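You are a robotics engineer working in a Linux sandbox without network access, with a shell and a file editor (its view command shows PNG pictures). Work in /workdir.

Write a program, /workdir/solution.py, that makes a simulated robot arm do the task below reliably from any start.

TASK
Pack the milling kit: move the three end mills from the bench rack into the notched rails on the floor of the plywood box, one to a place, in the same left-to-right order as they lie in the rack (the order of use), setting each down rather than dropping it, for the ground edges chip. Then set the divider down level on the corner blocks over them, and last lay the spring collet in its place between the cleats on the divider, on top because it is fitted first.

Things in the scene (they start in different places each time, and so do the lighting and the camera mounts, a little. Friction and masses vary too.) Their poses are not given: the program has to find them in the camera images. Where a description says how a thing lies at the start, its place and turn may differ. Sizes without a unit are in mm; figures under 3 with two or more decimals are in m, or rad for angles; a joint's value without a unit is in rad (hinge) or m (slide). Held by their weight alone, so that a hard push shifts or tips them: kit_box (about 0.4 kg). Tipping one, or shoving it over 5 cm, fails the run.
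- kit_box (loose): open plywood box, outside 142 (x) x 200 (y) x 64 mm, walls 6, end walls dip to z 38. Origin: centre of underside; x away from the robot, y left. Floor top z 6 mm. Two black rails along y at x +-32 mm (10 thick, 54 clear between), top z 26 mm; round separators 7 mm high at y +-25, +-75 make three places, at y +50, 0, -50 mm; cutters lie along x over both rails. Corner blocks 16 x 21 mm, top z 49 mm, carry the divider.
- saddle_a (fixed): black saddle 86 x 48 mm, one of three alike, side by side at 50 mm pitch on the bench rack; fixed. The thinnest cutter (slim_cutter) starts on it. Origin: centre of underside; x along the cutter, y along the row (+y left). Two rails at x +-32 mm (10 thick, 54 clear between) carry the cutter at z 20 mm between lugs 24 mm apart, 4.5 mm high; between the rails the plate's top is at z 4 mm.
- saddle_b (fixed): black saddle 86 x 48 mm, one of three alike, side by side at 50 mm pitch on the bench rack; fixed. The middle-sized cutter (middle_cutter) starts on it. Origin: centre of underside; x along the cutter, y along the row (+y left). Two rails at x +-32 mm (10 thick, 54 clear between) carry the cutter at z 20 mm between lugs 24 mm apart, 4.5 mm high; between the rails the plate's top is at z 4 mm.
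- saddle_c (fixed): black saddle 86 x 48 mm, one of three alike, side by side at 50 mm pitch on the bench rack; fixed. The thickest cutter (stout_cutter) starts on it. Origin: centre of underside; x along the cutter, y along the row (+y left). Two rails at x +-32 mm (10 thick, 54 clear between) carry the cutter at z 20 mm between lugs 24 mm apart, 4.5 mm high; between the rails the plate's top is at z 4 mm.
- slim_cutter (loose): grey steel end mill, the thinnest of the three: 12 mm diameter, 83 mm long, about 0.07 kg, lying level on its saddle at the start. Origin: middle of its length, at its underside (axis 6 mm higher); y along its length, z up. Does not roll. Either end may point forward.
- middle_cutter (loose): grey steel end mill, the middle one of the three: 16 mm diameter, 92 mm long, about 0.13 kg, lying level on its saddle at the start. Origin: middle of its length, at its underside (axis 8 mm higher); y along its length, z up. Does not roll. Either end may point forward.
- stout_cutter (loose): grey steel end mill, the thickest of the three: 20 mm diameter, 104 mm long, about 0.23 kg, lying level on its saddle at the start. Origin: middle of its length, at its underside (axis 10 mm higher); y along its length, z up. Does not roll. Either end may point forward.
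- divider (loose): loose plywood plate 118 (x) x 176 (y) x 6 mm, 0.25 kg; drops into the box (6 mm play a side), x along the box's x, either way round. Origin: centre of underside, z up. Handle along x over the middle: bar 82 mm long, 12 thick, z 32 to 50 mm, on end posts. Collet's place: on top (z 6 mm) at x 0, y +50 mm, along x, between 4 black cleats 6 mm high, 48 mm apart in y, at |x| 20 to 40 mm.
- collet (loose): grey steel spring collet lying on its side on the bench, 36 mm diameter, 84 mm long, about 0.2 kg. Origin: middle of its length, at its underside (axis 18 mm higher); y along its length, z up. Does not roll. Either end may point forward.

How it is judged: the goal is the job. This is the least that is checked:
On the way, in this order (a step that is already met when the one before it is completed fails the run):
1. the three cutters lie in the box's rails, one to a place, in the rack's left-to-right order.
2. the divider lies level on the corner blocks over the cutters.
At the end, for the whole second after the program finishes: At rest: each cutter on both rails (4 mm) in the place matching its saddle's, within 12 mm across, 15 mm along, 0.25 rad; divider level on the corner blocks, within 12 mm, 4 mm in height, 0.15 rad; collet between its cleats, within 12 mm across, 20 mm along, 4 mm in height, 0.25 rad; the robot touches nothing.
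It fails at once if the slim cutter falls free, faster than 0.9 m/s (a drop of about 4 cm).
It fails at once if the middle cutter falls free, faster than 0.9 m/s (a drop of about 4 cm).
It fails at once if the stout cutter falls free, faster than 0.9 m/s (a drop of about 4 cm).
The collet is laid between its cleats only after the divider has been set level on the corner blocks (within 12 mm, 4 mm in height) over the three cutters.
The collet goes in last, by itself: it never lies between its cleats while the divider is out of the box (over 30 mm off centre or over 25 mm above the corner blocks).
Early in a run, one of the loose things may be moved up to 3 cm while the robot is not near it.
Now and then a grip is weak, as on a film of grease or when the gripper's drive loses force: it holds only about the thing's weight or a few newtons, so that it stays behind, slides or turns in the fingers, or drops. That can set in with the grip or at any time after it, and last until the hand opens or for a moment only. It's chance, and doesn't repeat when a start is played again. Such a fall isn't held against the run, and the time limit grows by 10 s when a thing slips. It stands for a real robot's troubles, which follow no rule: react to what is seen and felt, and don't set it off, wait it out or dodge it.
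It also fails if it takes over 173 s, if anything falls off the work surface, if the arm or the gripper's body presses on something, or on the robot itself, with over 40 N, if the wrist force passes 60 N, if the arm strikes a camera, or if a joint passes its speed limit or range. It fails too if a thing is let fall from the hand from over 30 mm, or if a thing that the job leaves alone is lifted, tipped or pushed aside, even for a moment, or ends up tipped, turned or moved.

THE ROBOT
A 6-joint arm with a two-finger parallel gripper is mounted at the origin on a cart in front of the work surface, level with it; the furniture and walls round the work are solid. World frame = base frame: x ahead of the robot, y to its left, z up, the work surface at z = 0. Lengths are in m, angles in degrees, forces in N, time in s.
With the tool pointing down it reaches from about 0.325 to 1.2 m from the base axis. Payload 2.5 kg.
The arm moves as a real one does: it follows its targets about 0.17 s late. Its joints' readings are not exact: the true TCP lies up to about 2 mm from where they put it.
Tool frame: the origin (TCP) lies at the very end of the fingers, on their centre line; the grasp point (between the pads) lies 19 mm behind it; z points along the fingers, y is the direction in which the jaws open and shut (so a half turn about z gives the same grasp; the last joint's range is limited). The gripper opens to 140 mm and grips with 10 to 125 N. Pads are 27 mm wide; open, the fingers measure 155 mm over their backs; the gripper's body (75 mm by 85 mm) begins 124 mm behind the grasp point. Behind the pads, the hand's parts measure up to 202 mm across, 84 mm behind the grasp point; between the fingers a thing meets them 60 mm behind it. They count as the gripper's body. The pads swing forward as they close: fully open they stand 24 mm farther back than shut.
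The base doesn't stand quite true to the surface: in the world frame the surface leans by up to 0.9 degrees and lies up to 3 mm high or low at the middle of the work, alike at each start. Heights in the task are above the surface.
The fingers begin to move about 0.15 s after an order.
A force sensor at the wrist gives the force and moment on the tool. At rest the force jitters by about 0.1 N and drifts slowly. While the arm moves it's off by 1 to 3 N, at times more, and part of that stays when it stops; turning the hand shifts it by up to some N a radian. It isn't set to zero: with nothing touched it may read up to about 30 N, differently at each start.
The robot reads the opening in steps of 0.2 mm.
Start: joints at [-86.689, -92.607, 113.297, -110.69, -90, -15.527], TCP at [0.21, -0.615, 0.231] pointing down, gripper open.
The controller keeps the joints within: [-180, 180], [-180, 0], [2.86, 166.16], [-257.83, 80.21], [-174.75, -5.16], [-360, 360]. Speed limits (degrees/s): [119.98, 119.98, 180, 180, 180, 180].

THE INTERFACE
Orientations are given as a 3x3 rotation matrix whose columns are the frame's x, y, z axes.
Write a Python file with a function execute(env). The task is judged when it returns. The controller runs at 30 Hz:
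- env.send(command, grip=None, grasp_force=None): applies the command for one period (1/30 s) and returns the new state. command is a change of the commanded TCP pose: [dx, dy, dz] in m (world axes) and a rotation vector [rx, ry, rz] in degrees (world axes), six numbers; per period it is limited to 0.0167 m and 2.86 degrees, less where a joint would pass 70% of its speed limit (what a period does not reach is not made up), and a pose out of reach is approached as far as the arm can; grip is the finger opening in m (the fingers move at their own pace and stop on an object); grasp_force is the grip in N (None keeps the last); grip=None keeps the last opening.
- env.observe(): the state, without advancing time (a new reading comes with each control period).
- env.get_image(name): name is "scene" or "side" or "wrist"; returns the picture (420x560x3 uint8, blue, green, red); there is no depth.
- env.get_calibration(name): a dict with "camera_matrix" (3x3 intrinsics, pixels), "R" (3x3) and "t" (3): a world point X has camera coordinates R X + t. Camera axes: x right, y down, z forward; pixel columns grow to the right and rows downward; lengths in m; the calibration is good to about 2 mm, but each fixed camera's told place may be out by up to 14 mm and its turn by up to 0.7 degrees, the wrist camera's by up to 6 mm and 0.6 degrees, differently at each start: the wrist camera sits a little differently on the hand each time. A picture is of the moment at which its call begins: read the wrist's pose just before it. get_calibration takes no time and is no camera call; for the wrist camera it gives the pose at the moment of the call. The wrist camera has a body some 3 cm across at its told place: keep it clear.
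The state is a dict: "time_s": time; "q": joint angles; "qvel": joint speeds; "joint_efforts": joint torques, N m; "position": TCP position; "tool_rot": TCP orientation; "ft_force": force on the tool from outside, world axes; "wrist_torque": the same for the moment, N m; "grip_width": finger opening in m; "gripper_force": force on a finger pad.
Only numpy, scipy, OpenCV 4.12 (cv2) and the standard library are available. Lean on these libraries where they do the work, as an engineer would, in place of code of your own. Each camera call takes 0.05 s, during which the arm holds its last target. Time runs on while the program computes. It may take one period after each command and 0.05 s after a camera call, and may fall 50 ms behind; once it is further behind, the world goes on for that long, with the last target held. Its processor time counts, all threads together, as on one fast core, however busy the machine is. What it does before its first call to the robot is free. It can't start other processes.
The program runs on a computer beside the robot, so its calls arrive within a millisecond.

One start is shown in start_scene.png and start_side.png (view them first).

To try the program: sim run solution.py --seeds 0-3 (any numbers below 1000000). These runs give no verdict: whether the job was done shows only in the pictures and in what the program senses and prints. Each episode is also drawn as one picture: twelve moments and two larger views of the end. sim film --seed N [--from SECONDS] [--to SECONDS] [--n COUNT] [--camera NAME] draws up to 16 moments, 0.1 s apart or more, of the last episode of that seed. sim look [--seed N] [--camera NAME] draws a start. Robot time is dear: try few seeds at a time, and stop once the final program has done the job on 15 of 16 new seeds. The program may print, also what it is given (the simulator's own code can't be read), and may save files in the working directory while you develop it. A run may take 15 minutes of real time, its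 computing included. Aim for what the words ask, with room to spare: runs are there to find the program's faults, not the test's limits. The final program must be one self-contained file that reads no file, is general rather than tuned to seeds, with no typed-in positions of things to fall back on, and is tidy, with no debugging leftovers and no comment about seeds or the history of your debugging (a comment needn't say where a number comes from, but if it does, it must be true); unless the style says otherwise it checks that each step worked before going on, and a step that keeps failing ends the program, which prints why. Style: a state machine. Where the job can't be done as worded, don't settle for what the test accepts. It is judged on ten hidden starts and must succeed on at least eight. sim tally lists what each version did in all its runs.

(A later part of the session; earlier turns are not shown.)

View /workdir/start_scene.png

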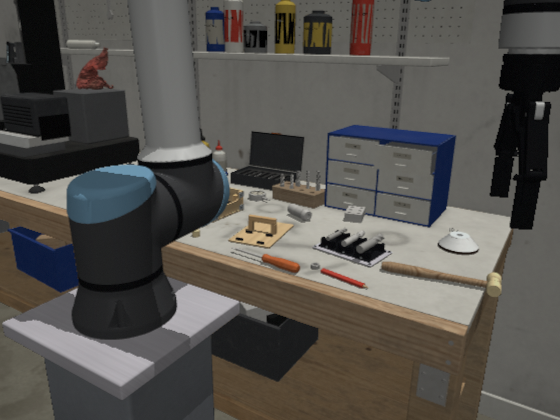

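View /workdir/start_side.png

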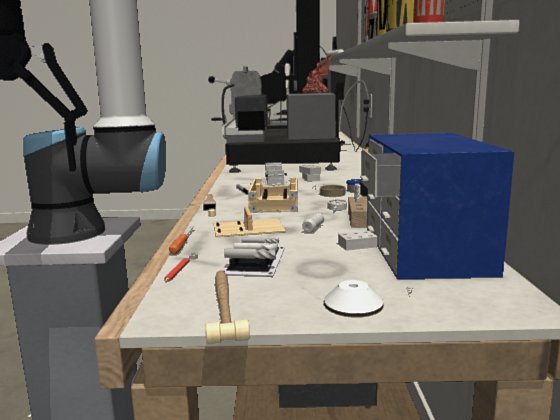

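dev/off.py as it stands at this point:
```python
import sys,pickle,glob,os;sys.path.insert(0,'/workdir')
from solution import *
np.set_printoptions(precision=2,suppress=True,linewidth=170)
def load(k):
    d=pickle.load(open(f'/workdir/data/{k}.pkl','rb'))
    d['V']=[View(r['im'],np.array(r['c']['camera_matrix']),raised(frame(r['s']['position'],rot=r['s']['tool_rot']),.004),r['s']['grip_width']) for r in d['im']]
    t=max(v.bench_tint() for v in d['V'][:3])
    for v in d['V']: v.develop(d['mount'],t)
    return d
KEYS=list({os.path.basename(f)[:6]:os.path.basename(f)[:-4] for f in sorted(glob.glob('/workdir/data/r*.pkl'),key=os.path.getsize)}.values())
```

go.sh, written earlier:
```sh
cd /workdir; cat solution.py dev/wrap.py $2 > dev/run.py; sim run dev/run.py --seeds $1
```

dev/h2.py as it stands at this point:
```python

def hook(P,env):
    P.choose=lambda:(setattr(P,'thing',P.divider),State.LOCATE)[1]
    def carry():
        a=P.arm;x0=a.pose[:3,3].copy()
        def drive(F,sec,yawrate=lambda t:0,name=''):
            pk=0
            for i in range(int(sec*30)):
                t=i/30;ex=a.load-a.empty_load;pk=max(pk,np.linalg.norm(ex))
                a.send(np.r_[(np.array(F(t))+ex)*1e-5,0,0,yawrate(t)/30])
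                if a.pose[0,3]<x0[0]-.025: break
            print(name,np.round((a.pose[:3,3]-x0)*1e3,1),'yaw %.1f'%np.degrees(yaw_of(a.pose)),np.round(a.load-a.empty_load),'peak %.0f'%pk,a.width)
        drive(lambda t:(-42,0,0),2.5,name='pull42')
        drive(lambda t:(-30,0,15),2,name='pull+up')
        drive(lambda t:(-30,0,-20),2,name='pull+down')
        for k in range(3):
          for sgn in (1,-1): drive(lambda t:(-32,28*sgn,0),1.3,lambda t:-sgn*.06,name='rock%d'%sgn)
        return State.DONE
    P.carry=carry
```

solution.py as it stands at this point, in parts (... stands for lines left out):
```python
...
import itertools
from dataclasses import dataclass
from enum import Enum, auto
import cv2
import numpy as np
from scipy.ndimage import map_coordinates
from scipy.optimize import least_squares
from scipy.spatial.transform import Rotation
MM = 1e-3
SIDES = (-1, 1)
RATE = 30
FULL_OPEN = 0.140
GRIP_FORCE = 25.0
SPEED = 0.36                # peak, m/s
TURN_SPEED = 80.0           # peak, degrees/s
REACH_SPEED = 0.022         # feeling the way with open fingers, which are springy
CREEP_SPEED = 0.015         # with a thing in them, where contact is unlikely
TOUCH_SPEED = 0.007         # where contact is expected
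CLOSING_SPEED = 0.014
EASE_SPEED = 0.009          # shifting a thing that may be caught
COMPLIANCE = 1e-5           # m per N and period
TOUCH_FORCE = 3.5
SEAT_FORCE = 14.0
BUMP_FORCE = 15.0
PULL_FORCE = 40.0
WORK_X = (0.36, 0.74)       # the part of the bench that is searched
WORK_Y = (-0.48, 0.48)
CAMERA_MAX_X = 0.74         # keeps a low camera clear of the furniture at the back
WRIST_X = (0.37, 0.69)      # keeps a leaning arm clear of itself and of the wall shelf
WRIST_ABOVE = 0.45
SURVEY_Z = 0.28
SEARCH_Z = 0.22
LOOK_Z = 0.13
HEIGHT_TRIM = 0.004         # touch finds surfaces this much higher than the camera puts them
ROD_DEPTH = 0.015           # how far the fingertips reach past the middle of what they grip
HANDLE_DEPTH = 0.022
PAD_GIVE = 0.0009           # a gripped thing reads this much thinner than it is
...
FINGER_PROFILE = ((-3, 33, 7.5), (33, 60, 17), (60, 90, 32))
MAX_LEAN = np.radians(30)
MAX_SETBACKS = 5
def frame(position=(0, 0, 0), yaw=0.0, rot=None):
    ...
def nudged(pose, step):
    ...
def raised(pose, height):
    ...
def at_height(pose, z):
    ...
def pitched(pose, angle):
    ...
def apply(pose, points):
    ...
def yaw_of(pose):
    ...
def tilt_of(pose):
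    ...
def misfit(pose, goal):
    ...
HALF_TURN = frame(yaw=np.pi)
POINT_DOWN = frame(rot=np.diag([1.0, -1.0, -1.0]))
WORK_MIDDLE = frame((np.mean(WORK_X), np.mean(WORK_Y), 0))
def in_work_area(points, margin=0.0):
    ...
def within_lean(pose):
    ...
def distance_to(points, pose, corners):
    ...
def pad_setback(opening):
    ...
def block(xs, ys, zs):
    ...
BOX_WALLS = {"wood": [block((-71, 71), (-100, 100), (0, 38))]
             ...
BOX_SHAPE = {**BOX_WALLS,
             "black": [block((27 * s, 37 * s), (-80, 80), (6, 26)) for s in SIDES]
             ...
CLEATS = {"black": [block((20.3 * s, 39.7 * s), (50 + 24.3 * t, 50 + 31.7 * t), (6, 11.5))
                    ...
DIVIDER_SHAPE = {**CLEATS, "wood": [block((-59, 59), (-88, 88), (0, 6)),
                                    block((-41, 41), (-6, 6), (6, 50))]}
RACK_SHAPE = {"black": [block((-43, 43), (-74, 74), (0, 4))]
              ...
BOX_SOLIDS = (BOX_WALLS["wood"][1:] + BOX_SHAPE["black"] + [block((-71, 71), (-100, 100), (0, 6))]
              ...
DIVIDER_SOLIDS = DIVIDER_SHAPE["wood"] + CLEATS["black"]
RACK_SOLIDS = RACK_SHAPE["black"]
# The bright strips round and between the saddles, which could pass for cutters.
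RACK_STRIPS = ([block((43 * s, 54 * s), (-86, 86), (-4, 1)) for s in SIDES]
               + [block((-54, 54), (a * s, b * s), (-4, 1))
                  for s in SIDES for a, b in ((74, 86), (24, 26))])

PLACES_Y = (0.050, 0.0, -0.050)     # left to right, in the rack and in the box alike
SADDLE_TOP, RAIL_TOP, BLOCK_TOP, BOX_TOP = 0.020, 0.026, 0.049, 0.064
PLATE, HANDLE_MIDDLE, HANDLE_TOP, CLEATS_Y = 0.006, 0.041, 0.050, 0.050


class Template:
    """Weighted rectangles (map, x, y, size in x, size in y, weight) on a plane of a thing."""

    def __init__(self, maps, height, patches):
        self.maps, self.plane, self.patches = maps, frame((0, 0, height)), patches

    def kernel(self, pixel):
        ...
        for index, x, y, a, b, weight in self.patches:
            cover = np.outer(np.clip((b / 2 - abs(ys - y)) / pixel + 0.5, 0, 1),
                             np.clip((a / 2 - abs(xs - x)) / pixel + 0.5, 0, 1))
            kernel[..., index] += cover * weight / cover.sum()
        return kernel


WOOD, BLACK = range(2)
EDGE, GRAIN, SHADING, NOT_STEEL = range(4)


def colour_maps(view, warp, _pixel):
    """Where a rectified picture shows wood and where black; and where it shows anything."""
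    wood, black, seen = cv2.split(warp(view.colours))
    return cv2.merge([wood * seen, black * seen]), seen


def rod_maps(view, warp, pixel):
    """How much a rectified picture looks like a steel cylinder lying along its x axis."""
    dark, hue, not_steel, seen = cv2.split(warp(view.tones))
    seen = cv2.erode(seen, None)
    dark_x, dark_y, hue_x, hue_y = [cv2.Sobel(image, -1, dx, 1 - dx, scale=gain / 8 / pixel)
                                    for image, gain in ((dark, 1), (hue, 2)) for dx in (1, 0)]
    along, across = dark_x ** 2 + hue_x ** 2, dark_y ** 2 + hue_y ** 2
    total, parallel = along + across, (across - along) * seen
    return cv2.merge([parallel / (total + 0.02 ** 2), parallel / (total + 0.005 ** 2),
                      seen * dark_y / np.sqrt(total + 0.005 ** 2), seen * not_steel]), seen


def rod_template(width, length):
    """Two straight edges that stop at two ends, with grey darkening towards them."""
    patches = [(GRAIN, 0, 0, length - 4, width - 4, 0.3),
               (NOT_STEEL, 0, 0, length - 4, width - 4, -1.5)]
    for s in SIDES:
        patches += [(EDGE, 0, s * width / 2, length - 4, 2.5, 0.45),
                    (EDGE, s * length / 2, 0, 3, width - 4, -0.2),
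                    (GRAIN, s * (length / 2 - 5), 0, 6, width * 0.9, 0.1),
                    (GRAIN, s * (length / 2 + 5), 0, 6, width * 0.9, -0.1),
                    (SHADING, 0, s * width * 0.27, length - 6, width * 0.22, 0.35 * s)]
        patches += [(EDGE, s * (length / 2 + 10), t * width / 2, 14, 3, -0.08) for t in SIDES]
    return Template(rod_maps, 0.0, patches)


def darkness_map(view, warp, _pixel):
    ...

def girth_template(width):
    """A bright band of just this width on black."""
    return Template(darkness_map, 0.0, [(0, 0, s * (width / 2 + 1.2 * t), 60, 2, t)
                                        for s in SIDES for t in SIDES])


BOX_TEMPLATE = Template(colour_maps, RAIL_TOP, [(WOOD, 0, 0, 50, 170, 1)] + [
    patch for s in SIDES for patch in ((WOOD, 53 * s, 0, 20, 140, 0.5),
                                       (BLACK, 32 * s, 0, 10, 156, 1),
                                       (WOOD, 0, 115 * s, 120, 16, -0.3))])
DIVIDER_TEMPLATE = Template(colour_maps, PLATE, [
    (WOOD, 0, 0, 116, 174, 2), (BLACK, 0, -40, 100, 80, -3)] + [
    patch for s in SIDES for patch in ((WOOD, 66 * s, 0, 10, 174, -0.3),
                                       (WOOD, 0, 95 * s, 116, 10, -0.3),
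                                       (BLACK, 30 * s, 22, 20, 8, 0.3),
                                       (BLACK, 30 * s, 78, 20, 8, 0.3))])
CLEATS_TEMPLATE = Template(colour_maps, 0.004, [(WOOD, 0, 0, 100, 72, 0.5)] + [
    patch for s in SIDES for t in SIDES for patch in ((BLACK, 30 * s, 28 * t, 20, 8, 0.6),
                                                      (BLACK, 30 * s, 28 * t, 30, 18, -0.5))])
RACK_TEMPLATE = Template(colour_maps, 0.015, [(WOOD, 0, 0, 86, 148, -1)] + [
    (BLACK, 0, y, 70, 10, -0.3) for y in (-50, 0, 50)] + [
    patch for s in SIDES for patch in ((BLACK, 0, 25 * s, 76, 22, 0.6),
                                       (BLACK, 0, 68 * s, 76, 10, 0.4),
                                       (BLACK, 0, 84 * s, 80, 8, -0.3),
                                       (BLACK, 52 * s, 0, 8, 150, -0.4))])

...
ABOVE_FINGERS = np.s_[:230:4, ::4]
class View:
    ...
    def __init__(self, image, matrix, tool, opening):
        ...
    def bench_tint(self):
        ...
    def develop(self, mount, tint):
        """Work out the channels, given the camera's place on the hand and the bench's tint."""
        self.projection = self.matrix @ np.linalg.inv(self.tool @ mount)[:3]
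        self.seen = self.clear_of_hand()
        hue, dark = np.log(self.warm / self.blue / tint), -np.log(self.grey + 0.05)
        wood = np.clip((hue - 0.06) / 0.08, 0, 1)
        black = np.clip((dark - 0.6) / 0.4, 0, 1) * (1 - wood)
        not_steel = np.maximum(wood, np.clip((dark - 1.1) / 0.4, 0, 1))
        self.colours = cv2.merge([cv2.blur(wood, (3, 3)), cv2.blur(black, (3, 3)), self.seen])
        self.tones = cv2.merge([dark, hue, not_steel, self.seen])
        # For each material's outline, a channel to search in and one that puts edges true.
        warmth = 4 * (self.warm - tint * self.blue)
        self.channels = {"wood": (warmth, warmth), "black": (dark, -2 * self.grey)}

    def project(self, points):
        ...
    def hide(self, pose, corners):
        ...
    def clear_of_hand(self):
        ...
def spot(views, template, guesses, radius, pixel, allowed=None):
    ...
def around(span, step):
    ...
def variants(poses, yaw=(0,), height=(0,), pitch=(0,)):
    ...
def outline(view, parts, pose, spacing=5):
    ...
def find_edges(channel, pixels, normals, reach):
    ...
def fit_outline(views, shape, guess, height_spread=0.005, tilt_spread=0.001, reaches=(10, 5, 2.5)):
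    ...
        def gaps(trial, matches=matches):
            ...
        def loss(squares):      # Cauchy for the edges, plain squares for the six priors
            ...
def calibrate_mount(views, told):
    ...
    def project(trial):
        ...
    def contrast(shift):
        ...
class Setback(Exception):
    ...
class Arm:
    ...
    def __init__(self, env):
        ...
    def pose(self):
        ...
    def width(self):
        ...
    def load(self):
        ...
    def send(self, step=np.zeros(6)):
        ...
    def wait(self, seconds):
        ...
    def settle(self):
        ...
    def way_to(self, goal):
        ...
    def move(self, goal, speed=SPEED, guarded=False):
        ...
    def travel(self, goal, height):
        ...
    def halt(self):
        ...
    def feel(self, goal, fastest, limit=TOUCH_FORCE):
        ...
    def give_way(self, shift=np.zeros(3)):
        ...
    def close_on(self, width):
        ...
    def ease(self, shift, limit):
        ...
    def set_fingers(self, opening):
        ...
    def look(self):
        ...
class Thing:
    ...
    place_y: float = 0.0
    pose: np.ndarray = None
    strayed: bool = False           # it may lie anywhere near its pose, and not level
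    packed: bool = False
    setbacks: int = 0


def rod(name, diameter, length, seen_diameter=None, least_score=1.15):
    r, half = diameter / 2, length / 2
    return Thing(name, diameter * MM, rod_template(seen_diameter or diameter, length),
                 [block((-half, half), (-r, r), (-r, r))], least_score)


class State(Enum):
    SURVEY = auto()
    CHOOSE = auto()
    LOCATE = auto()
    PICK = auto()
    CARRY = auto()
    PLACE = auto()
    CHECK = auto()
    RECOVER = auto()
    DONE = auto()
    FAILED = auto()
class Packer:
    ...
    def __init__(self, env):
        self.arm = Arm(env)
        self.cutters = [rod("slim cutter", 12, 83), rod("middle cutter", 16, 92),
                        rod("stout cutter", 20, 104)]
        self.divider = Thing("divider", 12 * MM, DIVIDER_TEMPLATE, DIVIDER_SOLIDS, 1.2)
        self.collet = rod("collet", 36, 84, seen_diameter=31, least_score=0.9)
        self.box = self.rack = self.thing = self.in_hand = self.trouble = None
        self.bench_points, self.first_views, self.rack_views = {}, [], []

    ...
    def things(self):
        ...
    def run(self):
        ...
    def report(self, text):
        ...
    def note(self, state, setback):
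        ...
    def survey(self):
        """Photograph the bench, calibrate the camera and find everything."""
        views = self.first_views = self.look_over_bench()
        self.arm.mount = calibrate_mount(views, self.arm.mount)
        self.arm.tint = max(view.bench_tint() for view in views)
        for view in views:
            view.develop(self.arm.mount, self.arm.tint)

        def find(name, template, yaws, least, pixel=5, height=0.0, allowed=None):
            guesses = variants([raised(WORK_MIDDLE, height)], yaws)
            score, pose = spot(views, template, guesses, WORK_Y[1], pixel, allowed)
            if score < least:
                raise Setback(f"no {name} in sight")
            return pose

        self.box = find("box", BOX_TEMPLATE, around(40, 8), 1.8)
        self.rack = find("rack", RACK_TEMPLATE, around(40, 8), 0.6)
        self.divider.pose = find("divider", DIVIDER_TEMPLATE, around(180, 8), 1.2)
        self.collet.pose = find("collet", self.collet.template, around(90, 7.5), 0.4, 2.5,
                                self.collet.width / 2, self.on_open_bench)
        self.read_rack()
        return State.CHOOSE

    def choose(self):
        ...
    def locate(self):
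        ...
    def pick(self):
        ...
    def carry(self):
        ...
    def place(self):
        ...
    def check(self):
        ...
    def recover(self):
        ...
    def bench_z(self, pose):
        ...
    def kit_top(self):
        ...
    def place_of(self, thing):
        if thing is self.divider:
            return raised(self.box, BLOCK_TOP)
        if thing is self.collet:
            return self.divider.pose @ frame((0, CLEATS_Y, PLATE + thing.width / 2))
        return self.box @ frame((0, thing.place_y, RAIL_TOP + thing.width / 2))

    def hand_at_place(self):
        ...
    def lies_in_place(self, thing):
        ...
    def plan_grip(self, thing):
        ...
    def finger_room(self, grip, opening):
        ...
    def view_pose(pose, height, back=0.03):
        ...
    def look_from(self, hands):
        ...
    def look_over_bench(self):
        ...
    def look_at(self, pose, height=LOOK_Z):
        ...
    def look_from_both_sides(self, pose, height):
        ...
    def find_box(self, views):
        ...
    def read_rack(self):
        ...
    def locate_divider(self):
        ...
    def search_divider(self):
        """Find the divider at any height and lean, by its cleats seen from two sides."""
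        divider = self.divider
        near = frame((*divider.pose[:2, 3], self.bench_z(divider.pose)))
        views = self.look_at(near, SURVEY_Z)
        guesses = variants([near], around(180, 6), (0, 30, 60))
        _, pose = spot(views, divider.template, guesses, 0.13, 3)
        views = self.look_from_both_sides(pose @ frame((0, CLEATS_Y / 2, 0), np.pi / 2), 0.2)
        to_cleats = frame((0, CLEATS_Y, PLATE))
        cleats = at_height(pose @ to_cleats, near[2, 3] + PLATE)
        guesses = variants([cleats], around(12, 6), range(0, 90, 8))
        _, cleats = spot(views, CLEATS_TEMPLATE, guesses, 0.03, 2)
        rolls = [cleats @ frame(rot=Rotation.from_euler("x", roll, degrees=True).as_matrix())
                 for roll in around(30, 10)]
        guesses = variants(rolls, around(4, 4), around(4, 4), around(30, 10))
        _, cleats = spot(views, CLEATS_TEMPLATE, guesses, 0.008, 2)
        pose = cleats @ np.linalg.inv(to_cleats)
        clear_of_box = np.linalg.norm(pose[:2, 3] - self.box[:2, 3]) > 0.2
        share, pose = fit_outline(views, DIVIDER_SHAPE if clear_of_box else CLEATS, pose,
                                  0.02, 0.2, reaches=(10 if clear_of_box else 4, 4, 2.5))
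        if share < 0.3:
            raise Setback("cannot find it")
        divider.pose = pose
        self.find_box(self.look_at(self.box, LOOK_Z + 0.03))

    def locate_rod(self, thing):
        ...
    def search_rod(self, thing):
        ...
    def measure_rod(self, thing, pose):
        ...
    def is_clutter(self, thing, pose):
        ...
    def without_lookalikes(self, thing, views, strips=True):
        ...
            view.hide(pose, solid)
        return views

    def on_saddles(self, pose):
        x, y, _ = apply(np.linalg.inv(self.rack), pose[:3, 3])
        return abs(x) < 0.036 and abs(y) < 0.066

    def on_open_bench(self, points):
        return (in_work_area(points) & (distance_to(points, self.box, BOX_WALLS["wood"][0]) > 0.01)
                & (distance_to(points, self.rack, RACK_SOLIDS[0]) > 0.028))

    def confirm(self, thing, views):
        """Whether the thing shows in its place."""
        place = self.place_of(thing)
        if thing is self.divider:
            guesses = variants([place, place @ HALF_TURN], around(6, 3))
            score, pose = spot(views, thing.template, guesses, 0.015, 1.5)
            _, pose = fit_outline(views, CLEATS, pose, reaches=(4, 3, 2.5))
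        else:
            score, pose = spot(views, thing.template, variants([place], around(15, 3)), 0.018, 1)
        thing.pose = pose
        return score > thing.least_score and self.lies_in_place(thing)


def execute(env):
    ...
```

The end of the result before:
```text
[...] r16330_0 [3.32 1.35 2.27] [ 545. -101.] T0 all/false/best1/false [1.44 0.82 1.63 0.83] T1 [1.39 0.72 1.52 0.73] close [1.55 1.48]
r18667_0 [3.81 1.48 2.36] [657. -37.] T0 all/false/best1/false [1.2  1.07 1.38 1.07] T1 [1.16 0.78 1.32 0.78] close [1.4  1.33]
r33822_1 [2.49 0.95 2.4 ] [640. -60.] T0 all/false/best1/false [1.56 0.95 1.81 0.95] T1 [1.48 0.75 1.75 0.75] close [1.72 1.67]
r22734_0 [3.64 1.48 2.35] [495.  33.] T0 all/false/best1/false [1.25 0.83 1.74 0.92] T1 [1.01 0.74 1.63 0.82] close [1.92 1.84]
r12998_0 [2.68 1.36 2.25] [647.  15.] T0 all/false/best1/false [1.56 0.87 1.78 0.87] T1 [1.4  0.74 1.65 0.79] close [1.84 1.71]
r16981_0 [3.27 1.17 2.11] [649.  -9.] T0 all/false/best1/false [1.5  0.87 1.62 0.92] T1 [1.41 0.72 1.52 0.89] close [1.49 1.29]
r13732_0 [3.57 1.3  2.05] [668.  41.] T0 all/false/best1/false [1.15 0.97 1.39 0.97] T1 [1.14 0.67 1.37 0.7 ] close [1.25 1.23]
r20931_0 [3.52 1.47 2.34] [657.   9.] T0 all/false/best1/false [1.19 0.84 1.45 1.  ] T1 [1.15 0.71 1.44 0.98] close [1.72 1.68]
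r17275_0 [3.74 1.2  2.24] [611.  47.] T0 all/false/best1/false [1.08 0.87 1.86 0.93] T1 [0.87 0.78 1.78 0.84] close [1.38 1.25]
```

```bash
cd /workdir; python3 - <<'E'
s=open('solution.py').read()
def rep(a,b,n=1):
    global s
    assert s.count(a)>=1,a
    s=s.replace(a,b)
def cut(a,b,new):
    global s
    i=s.index(a);j=s.index(b,i);s=s[:i]+new+s[j:]
rep('''        wood = np.clip((hue - 0.06) / 0.08, 0, 1)
        black = np.clip((dark - 0.6) / 0.4, 0, 1) * (1 - wood)
''','''        black = np.clip((dark - 0.6) / 0.4, 0, 1) * np.clip((0.26 - hue) / 0.12, 0, 1)
        wood = np.clip((hue - 0.06) / 0.08, 0, 1) * (1 - black)
''')
rep('''def rod_template(width, length):''','''def smooth_rod_maps(view, warp, pixel):
    """The same for a rod without flutes: sharp lines along it are no part of it."""
    maps, seen = rod_maps(view, warp, pixel)
    dark = cv2.GaussianBlur(warp(view.tones)[..., 0], (0, 0), 1 / pixel)
    bend = np.abs(cv2.Sobel(dark, -1, 0, 2, scale=0.25 / pixel ** 2))
    maps[..., NOT_STEEL] = np.maximum(maps[..., NOT_STEEL], seen * np.clip(bend / 0.012 - 1, 0, 1))
    return maps, seen


def rod_template(width, length, maps=rod_maps):''')
rep("return Template(rod_maps, 0.0, patches)","return Template(maps, 0.0, patches)")
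cut("def rod(name","class State(",'''def rod(name, diameter, length, template=None, least_score=1.15):
    r, half = diameter / 2, length / 2
    return Thing(name, diameter * MM, template or rod_template(diameter, length),
                 [block((-half, half), (-r, r), (-r, r))], least_score)


''')
rep('rod("collet", 36, 84, seen_diameter=31, least_score=0.9)','rod("collet", 36, 84, COLLET_TEMPLATE, least_score=0.95)')
rep("BOX_TEMPLATE = ","COLLET_TEMPLATE = rod_template(31, 84, smooth_rod_maps)     # its body is thinner than its head\nBOX_TEMPLATE = ")
cut("        def find(name","        self.read_rack()",'''        def find(name, template, span, least_score):
            guesses = variants([WORK_MIDDLE], around(span, 8))
            score, pose = spot(views, template, guesses, WORK_Y[1], 5)
            if score < least_score:
                raise Setback(f"no {name} in sight")
            return pose

        self.box = find("box", BOX_TEMPLATE, 40, 1.5)
        self.rack = find("rack", RACK_TEMPLATE, 40, 0.5)
        self.divider.pose = find("divider", DIVIDER_TEMPLATE, 180, 1.2)
        # A first guess only, from single pictures: the collet may be moved between two.
        guesses = variants([raised(WORK_MIDDLE, self.collet.width / 2)], around(90, 7.5))
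        matches = [spot([view], COLLET_TEMPLATE, guesses, 0.3, 2.5, self.between_box_and_rack)
                   for view in views]
        self.collet.pose = max(matches, key=lambda match: match[0])[1]
''')
cut("    def on_open_bench(","    def confirm(",'''    def between_box_and_rack(self, points):
        right, left = sorted((self.box[1, 3], self.rack[1, 3]))
        return (in_work_area(points) & (points[..., 1] > right) & (points[..., 1] < left)
                & (distance_to(points, self.box, BOX_WALLS["wood"][0]) > 0.01)
                & (distance_to(points, self.rack, RACK_SOLIDS[0]) > 0.028))

''')
open('solution.py','w').write(s)
E
cd dev; cat > cl.py <<'E'
from off import *
from types import SimpleNamespace as NS
for k in KEYS:
    d=load(k);V=d['V'][:3];o=[]
    for t,y in ((BOX_TEMPLATE,around(40,8)),(RACK_TEMPLATE,around(40,8)),(DIVIDER_TEMPLATE,around(180,8))):
        o.append(spot(V,t,variants([WORK_MIDDLE],y),.48,5))
    me=NS(box=o[0][1],rack=o[1][1]);G=variants([raised(WORK_MIDDLE,.018)],around(90,7.5))
    m=max([spot([v],COLLET_TEMPLATE,G,.3,2.5,lambda p:Packer.between_box_and_rack(me,p)) for v in V],key=lambda m:m[0])
    r=[];box=d['box'];ts=[x['s']['time_s'] for x in d['im']]
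    if len(d['V'])>15 and k!='r25261_1':
        v=d['V'][-1];s,B=fit_outline([v],BOX_WALLS,raised(box,.004*(box[2,3]<-.005)),1e-4);pl=raised(B,.049)
        s1,P=spot([v],DIVIDER_TEMPLATE,variants([pl,pl@HALF_TURN],around(6,3)),.015,1.5)
        r=[s,s1,spot([v],COLLET_TEMPLATE,variants([P@frame((0,.05,.024))],around(15,3)),.018,1)[0]]
        i=[i for i,x in enumerate(d['im']) if x['thing']=='divider'][0]-1
        r+=[max(spot([d['V'][i]],rod_template(w,L),variants([B@frame((0,y,.026+w*MM/2))],around(6,3)),.006,1)[0] for y in PLACES_Y) for w,L in((12,83),(16,92),(20,104))]
    print(k,np.array([x[0] for x in o]),np.round([x[1][:2,3]*1e3 for x in o]).ravel(),'%.2f'%m[0],np.round(m[1][:2,3]*1e3),np.array(r))
E
python3 cl.py
```

```text
r26660_0 [3.71 1.14 1.95] [ 574. -226.  570.  225.  655.  -17.] 1.44 [480. -58.] []
r12907_0 [3.69 1.22 2.37] [ 577. -236.  605.  209.  475.   -3.] 1.20 [643. -36.] []
r25432_1 [3.61 1.32 2.14] [ 460.  155.  475. -195.  642.   10.] 1.49 [484. -24.] []
r09645_0 [3.62 1.06 2.49] [ 540. -265.  555.  181.  473.  -67.] 1.64 [665. -69.] [0.88 1.65 2.1  2.   2.02 1.91]
r27500_0 [3.53 1.27 2.5 ] [ 495.  361.  596. -284.  595.   96.] 1.77 [ 620. -113.] [0.93 1.67 2.05 1.85 1.94 1.88]
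r17495_1 [3.52 1.56 2.58] [ 580.  365.  468. -150.  655.   -6.] 1.66 [422.  12.] [0.93 1.73 1.99 2.03 1.92 1.87]
r25261_2 [2.6  1.38 2.43] [ 586.  257.  553. -268.  490.  -12.] 1.86 [647.   1.] [0.94 1.62 1.88 1.94 1.95 1.93]
r16330_0 [3.54 1.35 2.4 ] [ 590. -293.  529.  321.  639.   43.] 1.52 [ 545. -101.] [0.94 1.63 2.02 1.81 1.93 1.99]
r18667_0 [3.82 1.48 2.44] [ 485. -142.  464.  325.  498.   68.] 1.32 [652. -35.] [0.93 1.61 1.91 1.94 1.91 1.62]
r33822_1 [2.58 0.95 2.52] [ 471. -158.  568.  346.  525.   48.] 1.75 [640. -55.] [0.88 1.72 2.01 1.87 1.99 1.83]
r22734_0 [3.66 1.48 2.4 ] [ 475. -212.  451.  231.  649.  -10.] 1.63 [495.  33.] [0.92 1.64 2.   1.9  2.07 1.93]
r12998_0 [2.76 1.36 2.43] [ 565.  265.  523. -264.  476.   13.] 1.65 [647.  15.] [0.93 1.6  1.94 2.   1.93 1.94]
r16981_0 [3.37 1.17 2.16] [ 499.  402.  562. -195.  449.   96.] 1.50 [649.  -9.] [0.93 1.63 1.91 1.75 1.95 1.75]
r13732_0 [3.77 1.3  2.15] [ 520. -257.  555.  220.  447.  -49.] 1.37 [668.  41.] [0.94 1.67 1.65 1.74 1.78 1.73]
r20931_0 [3.61 1.47 2.44] [ 526.  226.  493. -254.  467.  -21.] 1.44 [657.   9.] [0.92 1.62 1.86 1.92 1.76 2.02]
r17275_0 [3.78 1.2  2.35] [ 503.  204.  579. -208.  453.  -17.] 1.78 [635.  49.] [0.94 1.66 1.82 1.84 1.93 1.87]
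```

```bash
cd /workdir; python3 - <<'E'
s=open('solution.py').read()
def rep(a,b,n=1):
    global s
    assert s.count(a)>=1,a
    s=s.replace(a,b)
rep("def find(name, template, span, least_score):","def find(name, template, span, least_score, allowed=None):")
rep("spot(views, template, guesses, WORK_Y[1], 5)","spot(views, template, guesses, WORK_Y[1], 5, allowed)")
rep('DIVIDER_TEMPLATE, 180, 1.2)','DIVIDER_TEMPLATE, 180, 1.2, self.outside_box)')
rep('''    def between_box_and_rack(''','''    def outside_box(self, points):
        return distance_to(points, self.box, BOX_WALLS["wood"][0]) > 0.01

    def between_box_and_rack(''')
rep('''                & (distance_to(points, self.box, BOX_WALLS["wood"][0]) > 0.01)
''','''                & self.outside_box(points)
''')
open('solution.py','w').write(s)
E
F='cutter is packed\|divider is packed\|collet is packed\|drawn'; sim run solution.py --seeds 200 | grep -v "$F"; sim run solution.py --seeds 205 | grep -v "$F"; sim run solution.py --seeds 300-307 | grep -v "$F"
```

```text
seed 200: ran (101.09 s, 2.46 s of it while the program computed)
  peaks (forces smoothed over 0.04 s; joint_speed as a share of its limit): {'wrist_N': 17.52, 'joint_speed': 0.54}
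  printed:
      99.7 s  the kit is packed
1 run
seed 205: ran (101.3 s, 1.6 s of it while the program computed)
  peaks (forces smoothed over 0.04 s; joint_speed as a share of its limit): {'wrist_N': 11.46, 'joint_speed': 0.52}
  printed:
     100.0 s  the kit is packed
1 run
seed 300: ran (110.34 s, 4.78 s of it while the program computed)
  peaks (forces smoothed over 0.04 s; joint_speed as a share of its limit): {'wrist_N': 10.94, 'joint_speed': 0.59}
  printed:
      88.0 s  CHECK divider: it is not in its place
      92.3 s  LOCATE divider: cannot find it
      96.5 s  LOCATE divider: cannot find it
     100.6 s  LOCATE divider: cannot find it
     104.7 s  LOCATE divider: cannot find it
     108.8 s  LOCATE divider: cannot find it
     108.8 s  giving up: LOCATE divider: cannot find it
seed 301: ran (106.6 s, 5.3 s of it while the program computed)
  peaks (forces smoothed over 0.04 s; joint_speed as a share of its limit): {'wrist_N': 13.33, 'joint_speed': 0.44}
  printed:
      83.7 s  CHECK divider: it is not in its place
      88.0 s  LOCATE divider: cannot find it
      92.2 s  LOCATE divider: cannot find it
      96.6 s  LOCATE divider: cannot find it
     100.9 s  LOCATE divider: cannot find it
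     105.1 s  LOCATE divider: cannot find it
     105.1 s  giving up: LOCATE divider: cannot find it
seed 302: ran (103.72 s, 2.49 s of it while the program computed)
  peaks (forces smoothed over 0.04 s; joint_speed as a share of its limit): {'wrist_N': 10.09, 'joint_speed': 0.54}
  printed:
     102.4 s  the kit is packed
seed 303: ran (106.27 s, 2.81 s of it while the program computed)
  peaks (forces smoothed over 0.04 s; joint_speed as a share of its limit): {'wrist_N': 21.16, 'joint_speed': 0.44}
  printed:
     104.9 s  the kit is packed
seed 304: ran (139.25 s, 4.37 s of it while the program computed)
  peaks (forces smoothed over 0.04 s; joint_speed as a share of its limit): {'wrist_N': 23.85, 'joint_speed': 0.56}
  printed:
      74.5 s  CARRY divider: it slipped out of the fingers
     111.5 s  CARRY collet: it slipped out of the fingers
     137.9 s  the kit is packed
seed 305: ran (107.76 s, 2.54 s of it while the program computed)
  peaks (forces smoothed over 0.04 s; joint_speed as a share of its limit): {'wrist_N': 29.01, 'joint_speed': 0.42}
  printed:
      16.3 s  CARRY middle cutter: it slipped out of the fingers
      87.8 s  CARRY divider: it was caught on something
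      91.6 s  CARRY divider: it was caught on something
      95.3 s  CARRY divider: it was caught on something
      99.0 s  CARRY divider: it was caught on something
     102.8 s  CARRY divider: it was caught on something
     106.5 s  CARRY divider: it was caught on something
     106.5 s  giving up: CARRY divider: it was caught on something
seed 306: ran (109.56 s, 1.89 s of it while the program computed)
  peaks (forces smoothed over 0.04 s; joint_speed as a share of its limit): {'wrist_N': 11.47, 'joint_speed': 0.44}
  printed:
     108.2 s  the kit is packed
seed 307: ran (104.56 s, 2.46 s of it while the program computed)
  peaks (forces smoothed over 0.04 s; joint_speed as a share of its limit): {'wrist_N': 10.78, 'joint_speed': 0.43}
  printed:
     103.2 s  the kit is packed
8 run
```

```bash
cd /workdir; python3 - <<'E'
import cv2,glob,numpy as np
ims=[cv2.imread(glob.glob(f'pics/film_*_{s}.png')[0])[675:] for s in (300,301,305)]
cv2.imwrite('pics/v.png',np.vstack(ims))
E
```

View /workdir/pics/v.png

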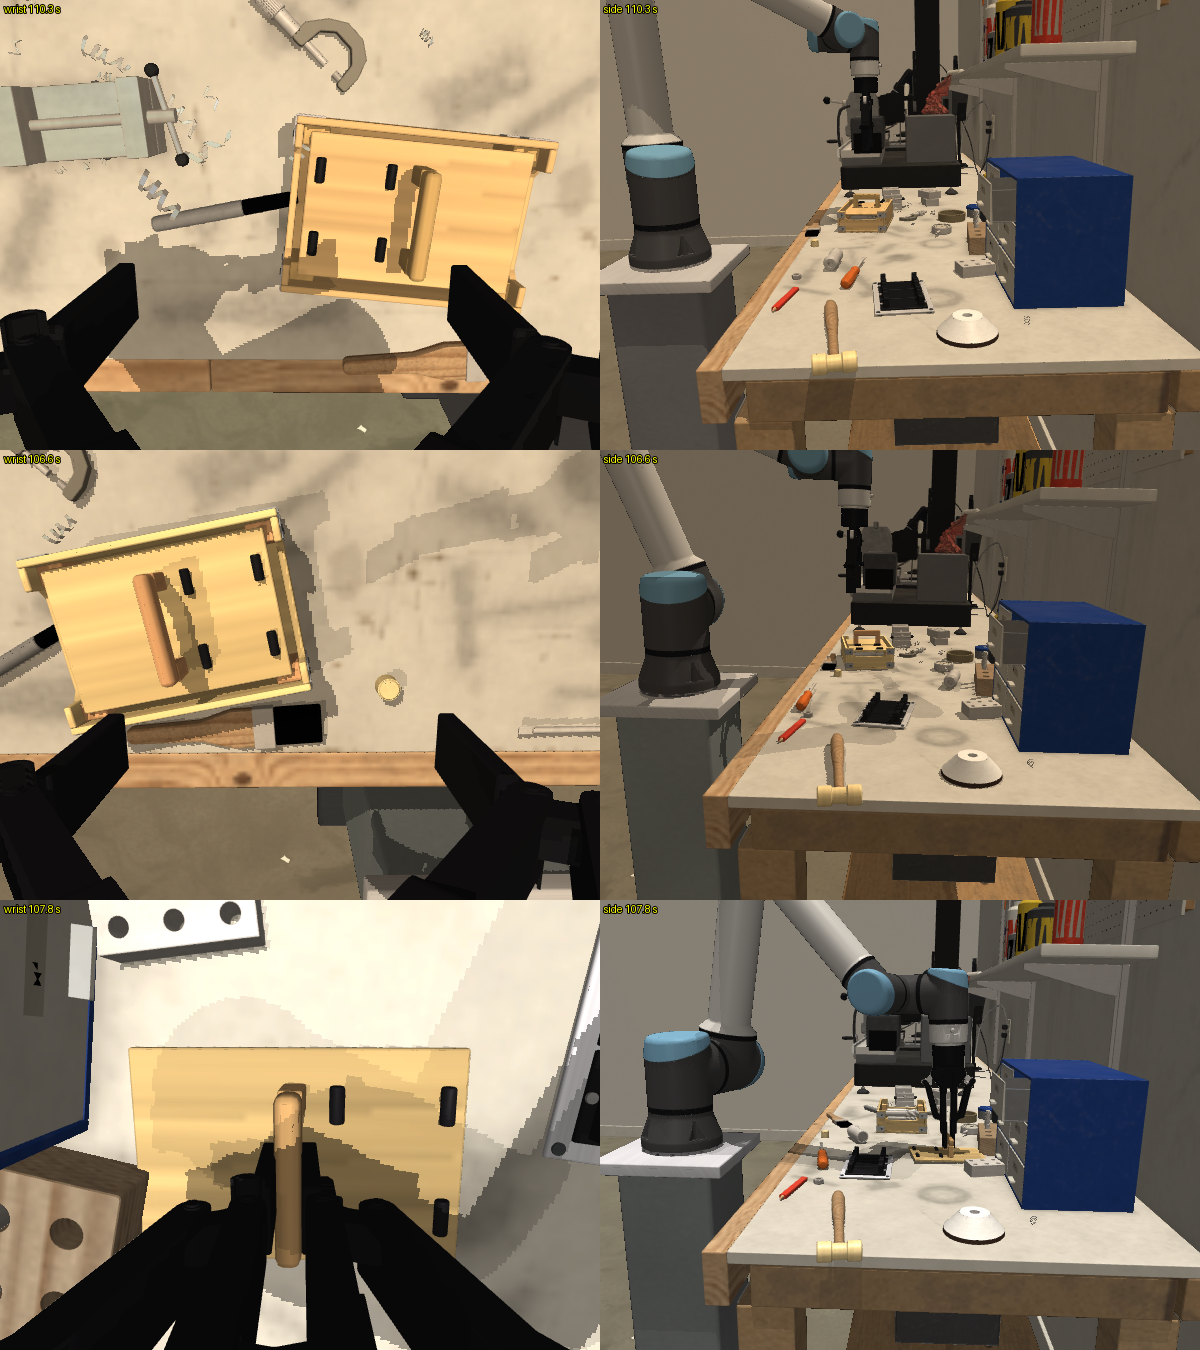

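```bash
cd /workdir; cat > dev/h.py <<'E'

def hook(P,env):
    def choose():
        if P.divider.setbacks>1 or P.divider.packed: return State.DONE
        if P.thing is None: P.thing=P.cutters[0];P.find_box(P.look_at(P.box))
        P.thing=P.divider
        return State.LOCATE
    P.choose=choose
E
bash dev/go.sh 300-301 dev/h.py | grep log; for f in $(ls -t data/*.log | head -2); do echo $f; grep px5 $f; tail -14 $f; done; sim look --seed 300 --camera side
```

```text
    log r20497_0
    log r19619_0
data/r20497_0.log
   5.5 spot n11 r0.48 px5 -> 3.49 [472.1 344.2   0. ] yaw -8.0 tilt 0.0
   5.5 spot n11 r0.48 px5 -> 1.25 [ 577.6 -304.1    0. ] yaw 8.0 tilt 0.0
   5.5 spot n46 r0.48 px5 -> 2.12 [648.9 -15.4   0. ] yaw 84.0 tilt 0.0
  13.6 fit -> 0.91 [467.2 348.3  -2.8] yaw -5.4 tilt 0.1
  15.7 spot n13 r0.05 px3 -> 2.34 [648.4 -18.4   0. ] yaw 80.0 tilt 0.0
  15.7 fit -> 0.98 [648.  -16.7  -1. ] yaw 80.7 tilt 0.0
  31.1 fit -> 0.93 [467.1 348.3  -2.8] yaw -5.4 tilt 0.1
  31.1 spot n10 r0.015 px1.5 -> 1.54 [476.  348.   46.2] yaw -2.4 tilt 0.1
  31.1 fit -> 0.45 [476.8 347.4  45.9] yaw -5.1 tilt 0.1
  31.1 ** DBG divider misfit [9.8 0.  0.3 4.2] tilt 0.00
  31.1 ** CHECK divider: it is not in its place
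  33.2 spot n183 r0.13 px3 -> 1.59 [473.1 399.1  -2.6] yaw -96.0 tilt 0.0
  35.4 spot n60 r0.03 px2 -> 0.54 [498.1 421.6  35.4] yaw -102.0 tilt 0.0
  35.4 spot n441 r0.008 px2 -> 0.56 [498.  419.8  40.3] yaw -94.8 tilt 35.5
  35.4 fit -> 0.11 [448.8 433.9  53.8] yaw -98.7 tilt 36.2
  35.4 ** LOCATE divider: cannot find it
  36.2 ** the kit is packed
data/r19619_0.log
   5.5 spot n11 r0.48 px5 -> 3.03 [446.  344.7   0. ] yaw 16.0 tilt 0.0
   5.5 spot n11 r0.48 px5 -> 1.16 [ 525.6 -173.3    0. ] yaw -8.0 tilt 0.0
   5.5 spot n46 r0.48 px5 -> 2.08 [495.3  51.3   0. ] yaw 100.0 tilt 0.0
  12.6 fit -> 0.93 [439.9 334.3  -2.9] yaw 11.0 tilt 0.1
  14.2 spot n13 r0.05 px3 -> 2.01 [495.3  51.3   0. ] yaw 100.0 tilt 0.0
  14.2 fit -> 0.98 [496.3  51.2  -2.6] yaw 98.6 tilt 0.0
  29.7 fit -> 0.93 [439.8 334.2  -2.9] yaw 11.0 tilt 0.1
  29.7 spot n10 r0.015 px1.5 -> 1.44 [450.2 335.7  46.1] yaw -172.0 tilt 0.1
  29.7 fit -> 0.43 [448.6 336.4  46. ] yaw -168.9 tilt 0.1
  29.7 ** DBG divider misfit [9.  0.4 0.1 1.5] tilt 0.00
  29.7 ** CHECK divider: it is not in its place
  31.8 spot n183 r0.13 px3 -> 1.70 [430.9 289.7  27.2] yaw 102.0 tilt 0.0
  34.0 spot n60 r0.03 px2 -> 0.61 [389.5 284.1  43.2] yaw 96.0 tilt 0.0
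  34.0 spot n441 r0.008 px2 -> 0.63 [391.5 284.2  47.2] yaw 92.0 tilt 10.0
  34.0 fit -> 0.21 [443.7 287.6  50.9] yaw 88.4 tilt 14.3
  34.0 ** LOCATE divider: cannot find it
  35.0 ** the kit is packed
picture: /workdir/pics/look_21.png
```

```bash
cd /workdir/dev; cat > cl.py <<'E'
from off import *
rows=[]
for k in ('r20497_0','r19619_0','r33822_1'):
    d=load(k);i=[i for i,x in enumerate(d['im']) if x['thing']=='divider'][1];v=d['V'][i];c=np.s_[:280,130:430]
    g=lambda a:cv2.cvtColor(np.clip(a*255,0,255).astype(np.uint8),8)
    rows.append(np.hstack([d['im'][i]['im'][c],g(v.colours[...,1])[c],g(v.tones[...,0]/2)[c],g(v.tones[...,1]*1.5+.3)[c]]))
im=np.vstack(rows);l=cv2.imread('../pics/look_21.png')
cv2.imwrite('../pics/v.png',np.hstack([im,np.vstack([l,0*l])]))
E
python3 cl.py
```

View /workdir/pics/v.png

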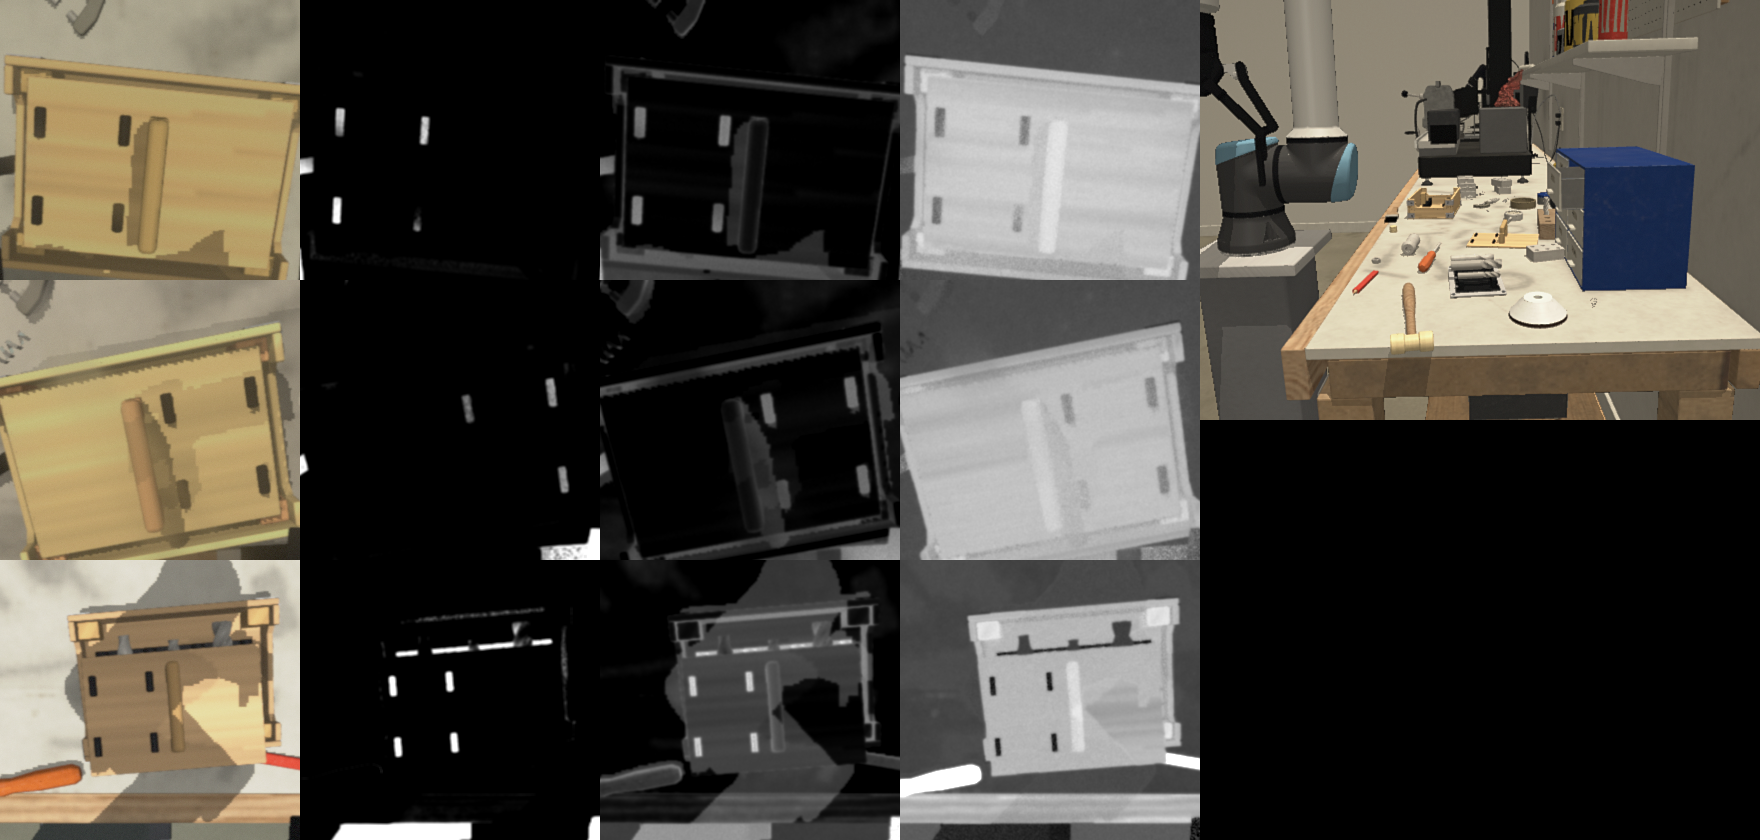

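```bash
cd /workdir; python3 - <<'E'
s=open('solution.py').read()
def rep(a,b,n=1):
    global s
    assert s.count(a)>=1,a
    s=s.replace(a,b)
def cut(a,b,new):
    global s
    i=s.index(a);j=s.index(b,i);s=s[:i]+new+s[j:]
rep("WOOD, BLACK = range(2)","WOOD, BLACK, MARK = range(3)")
cut('    """Where a rectified picture shows wood','def rod_maps','''    """Where a rectified picture shows wood, black and small dark marks; and anything at all."""
    colours = warp(view.colours)
    return colours[..., :3] * colours[..., 3:], colours[..., 3]


''')
rep('''        self.colours = cv2.merge([cv2.blur(wood, (3, 3)), cv2.blur(black, (3, 3)), self.seen])
''','''        mark = cv2.morphologyEx(dark - hue, cv2.MORPH_TOPHAT, np.ones((25, 25), np.uint8))
        mark = np.clip((mark - 0.15) / 0.5, 0, 1)
        self.colours = cv2.merge([cv2.blur(m, (3, 3)) for m in (wood, black, mark)] + [self.seen])
''')
cut("DIVIDER_TEMPLATE = ","RACK_TEMPLATE = ",'''DIVIDER_TEMPLATE = Template(colour_maps, PLATE + 0.004, cleat_patches(50) + [
    (WOOD, 0, 0, 116, 174, 2), (MARK, 0, -50, 100, 60, -1)] + [
    patch for s in SIDES for patch in ((WOOD, 66 * s, 0, 10, 174, -0.2),
                                       (WOOD, 0, 95 * s, 116, 10, -0.2))])
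CLEATS_TEMPLATE = Template(colour_maps, 0.004, cleat_patches(0) + [(WOOD, 0, 0, 100, 72, 0.5)])
''')
rep("COLLET_TEMPLATE = rod",'''def cleat_patches(y):
    """Four dark marks about (0, y), each with a plain surround."""
    return [(MARK, 30 * s, y + 28 * t, *size) for s in SIDES for t in SIDES
            for size in ((20, 8, 0.7), (32, 18, -0.7))]


COLLET_TEMPLATE = rod''')
cut('''            guesses = variants([place, place @ HALF_TURN]''','''        else:
            score, pose = spot(views, thing.template, variants([place], around(15''','''            guesses = variants([way @ TO_CLEATS for way in (place, place @ HALF_TURN)], around(6, 3))
            score, cleats = spot(views, CLEATS_TEMPLATE, guesses, 0.015, 1.5)
            _, pose = fit_outline(views, CLEATS, cleats @ np.linalg.inv(TO_CLEATS), reaches=(4, 3, 2.5))
''')
rep("        to_cleats = frame((0, CLEATS_Y, PLATE))\n","");rep("to_cleats","TO_CLEATS")
rep("CLEATS_Y = 0.006, 0.041, 0.050, 0.050\n","CLEATS_Y = 0.006, 0.041, 0.050, 0.050\nTO_CLEATS = frame((0, CLEATS_Y, PLATE))     # from the divider's origin to the collet's place\n")
rep("self.divider.pose @ frame((0, CLEATS_Y, PLATE + thing.width / 2))","self.divider.pose @ TO_CLEATS @ frame((0, 0, thing.width / 2))")
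rep("DIVIDER_SOLIDS, 1.2)","DIVIDER_SOLIDS, 1.0)")
rep('''            _, pose = fit_outline(views, CLEATS, cleats @ np.linalg.inv(TO_CLEATS), reaches=(4, 3, 2.5))
''','''            pose = cleats @ np.linalg.inv(TO_CLEATS)
            _, pose = fit_outline(views, CLEATS, pose, reaches=(4, 3, 2.5))
''')
open('solution.py','w').write(s)
E
cd dev; cat > cl.py <<'E'
from off import *
for k in KEYS+['r17495_1']:
    d=load(k);V=d['V'][:3];box=d['box']
    ob=lambda p:distance_to(p,box,BOX_WALLS['wood'][0])>.01
    s,P=spot(V,DIVIDER_TEMPLATE,variants([WORK_MIDDLE],around(180,8)),.48,5,ob);s2,_=spot(V,DIVIDER_TEMPLATE,variants([P@HALF_TURN],around(16,8)),.05,5,ob)
    print(k,'survey %.2f flip %.2f'%(s,s2),np.round(P[:2,3]*1e3),round(np.degrees(yaw_of(P))),end=' | ')
    for i,x in enumerate(d['im']):
        v=d['V'][i]
        if x['thing']!='divider' or np.linalg.norm(v.tool[:2,3]-box[:2,3])>.07: continue
        if abs(v.tool[2,3]-.134)<.002:
            _,B=fit_outline([v],BOX_WALLS,raised(box,.004*(box[2,3]<-.005)),1e-4);pl=raised(B,.049)
            sc=[spot([v],CLEATS_TEMPLATE,variants([w@TO_CLEATS],around(6,3)),.015,1.5) for w in (pl,pl@HALF_TURN)];sc.sort(key=lambda a:-a[0])
            q,P=fit_outline([v],CLEATS,sc[0][1]@np.linalg.inv(TO_CLEATS),reaches=(4,3,2.5));print('check %.2f/%.2f %.2f'%(sc[0][0],sc[1][0],q),misfit(P,pl)[:3]*1e3,end=' | ')
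        if v.tool[2,3]>.27:
            s,P=spot([v],DIVIDER_TEMPLATE,variants([box],around(180,6),(0,30,60)),.13,3);print('search %.2f'%s,np.round((np.linalg.inv(box)@P)[:3,3]*1e3),round(np.degrees(yaw_of(np.linalg.inv(box)@P))),end=' | ')
    print()
E
python3 cl.py; cd ..; sed -i 's/for k in range(3)/for k in range(2)/' dev/h2.py; bash dev/go.sh 305 dev/h2.py
```

```text
r26660_0 survey 2.31 flip 1.55 [655. -17.] 100 | 
r12907_0 survey 2.81 flip 1.78 [475.  -3.] 92 | 
r25432_1 survey 2.40 flip 1.63 [642.  10.] 84 | 
r09645_0 survey 3.10 flip 1.80 [473. -67.] 84 | search 2.82 [ 0.  0. 60.] 0 | check 2.11/0.69 0.83 [0.19 0.43 0.01] | 
r27500_0 survey 2.94 flip 1.79 [595.  96.] 84 | check 2.11/0.65 0.89 [0.3  0.59 0.08] | 
r17495_1 survey 2.91 flip 1.69 [655.  -6.] 84 | search 2.85 [14. 21. 60.] 12 | search 2.98 [16. 25. 60.] 12 | check 2.06/0.85 0.89 [0.32 0.98 0.21] | 
r19619_0 survey 2.66 flip 1.75 [495.  51.] 100 | check 1.76/0.66 0.92 [1.19 0.45 0.17] | search 2.69 [ 3.  3. 60.] 180 | 
r20497_0 survey 2.69 flip 1.76 [649. -15.] 84 | check 2.09/0.59 0.95 [1.15 0.08 0.27] | search 2.65 [ 3. -3. 60.] 0 | 
r25261_2 survey 2.99 flip 1.80 [490. -12.] 92 | check 2.05/0.68 0.82 [1.2  0.22 0.62] | 
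r16330_0 survey 2.95 flip 1.77 [639.  43.] 92 | check 2.08/0.62 1.00 [0.69 0.24 0.  ] | 
r18667_0 survey 3.14 flip 1.78 [498.  68.] 92 | check 2.09/0.65 0.80 [0.35 0.   0.33] | 
r33822_1 survey 3.15 flip 1.77 [525.  48.] 84 | check 2.08/0.78 0.83 [0.52 0.89 0.21] | 
r22734_0 survey 2.83 flip 1.75 [649. -10.] 84 | check 2.05/0.64 0.83 [0.8  0.19 0.43] | 
r12998_0 survey 2.93 flip 1.78 [476.  13.] 84 | check 2.09/0.84 0.97 [0.79 0.97 0.04] | 
r16981_0 survey 2.52 flip 1.75 [449.  96.] 84 | check 2.17/0.69 0.83 [0.05 0.08 0.16] | 
r13732_0 survey 2.53 flip 1.82 [447. -49.] 100 | check 2.09/0.86 0.73 [0.62 0.3  0.62] | 
r20931_0 survey 3.03 flip 1.74 [467. -21.] 84 | check 2.10/0.74 0.85 [0.72 0.03 0.09] | 
r17275_0 survey 2.70 flip 1.76 [453. -17.] 76 | search 2.71 [ 0.  0. 60.] 0 | check 2.14/0.66 0.92 [0.42 0.21 0.09] | 
r17495_1 survey 2.91 flip 1.69 [655.  -6.] 84 | search 2.85 [14. 21. 60.] 12 | search 2.98 [16. 25. 60.] 12 | check 2.06/0.85 0.89 [0.32 0.98 0.21] | 
seed 305: stopped at 5.55 s: the program stopped with an error, or used up its computing time (5.55 s)
  peaks (forces smoothed over 0.04 s; joint_speed as a share of its limit): {'wrist_N': 1.3, 'joint_speed': 0.31}
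  printed:
    Traceback (most recent call last):
      File "/workdir/dev/run.py", line 1117, in execute
        try: P.run()
             ~~~~~^^
      File "/workdir/dev/run.py", line 682, in run
        state = steps[state]()
      File "/workdir/dev/run.py", line 715, in survey
        self.box = find("box", BOX_TEMPLATE, 40, 1.5)
                   ~~~~^^^^^^^^^^^^^^^^^^^^^^^^^^^^^^
      File "/workdir/dev/run.py", line 710, in find
        score, pose = spot(views, template, guesses, WORK_Y[1], 5, allowed)
                      ~~~~^^^^^^^^^^^^^^^^^^^^^^^^^^^^^^^^^^^^^^^^^^^^^^^^^
      File "/workdir/dev/run.py", line 1100, in spot
        r=_spot(views,template,guesses,radius,pixel,allowed);LOG.append(f"{_E.t:6.1f} spot n{len(guesses)} r{radius} px{pixel} -> {r[0]:.2f} {np.round(r[1][:3,3]*1e3,1)} yaw {np.degrees(yaw_of(r[1])):.1f} tilt {np.degrees(tilt_of(r[1])):.1f}");return r
      File "/workdir/dev/run.py", line 353, in spot
        scores = cv2.matchTemplate(total / np.maximum(count, 1)[..., None], kernel, cv2.TM_CCORR)
    cv2.error: OpenCV(4.12.0) /io/opencv/modules/imgproc/src/templmatch.cpp:1168: error: (-215:Assertion failed) (depth == CV_8U || depth == CV_32F) && type == _templ.type() && _img.dims() <= 2 in function 'matchTemplate'
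    
    log r28170_0
seed 305 drawn, picture: /workdir/pics/film_66_305.png
1 run
```

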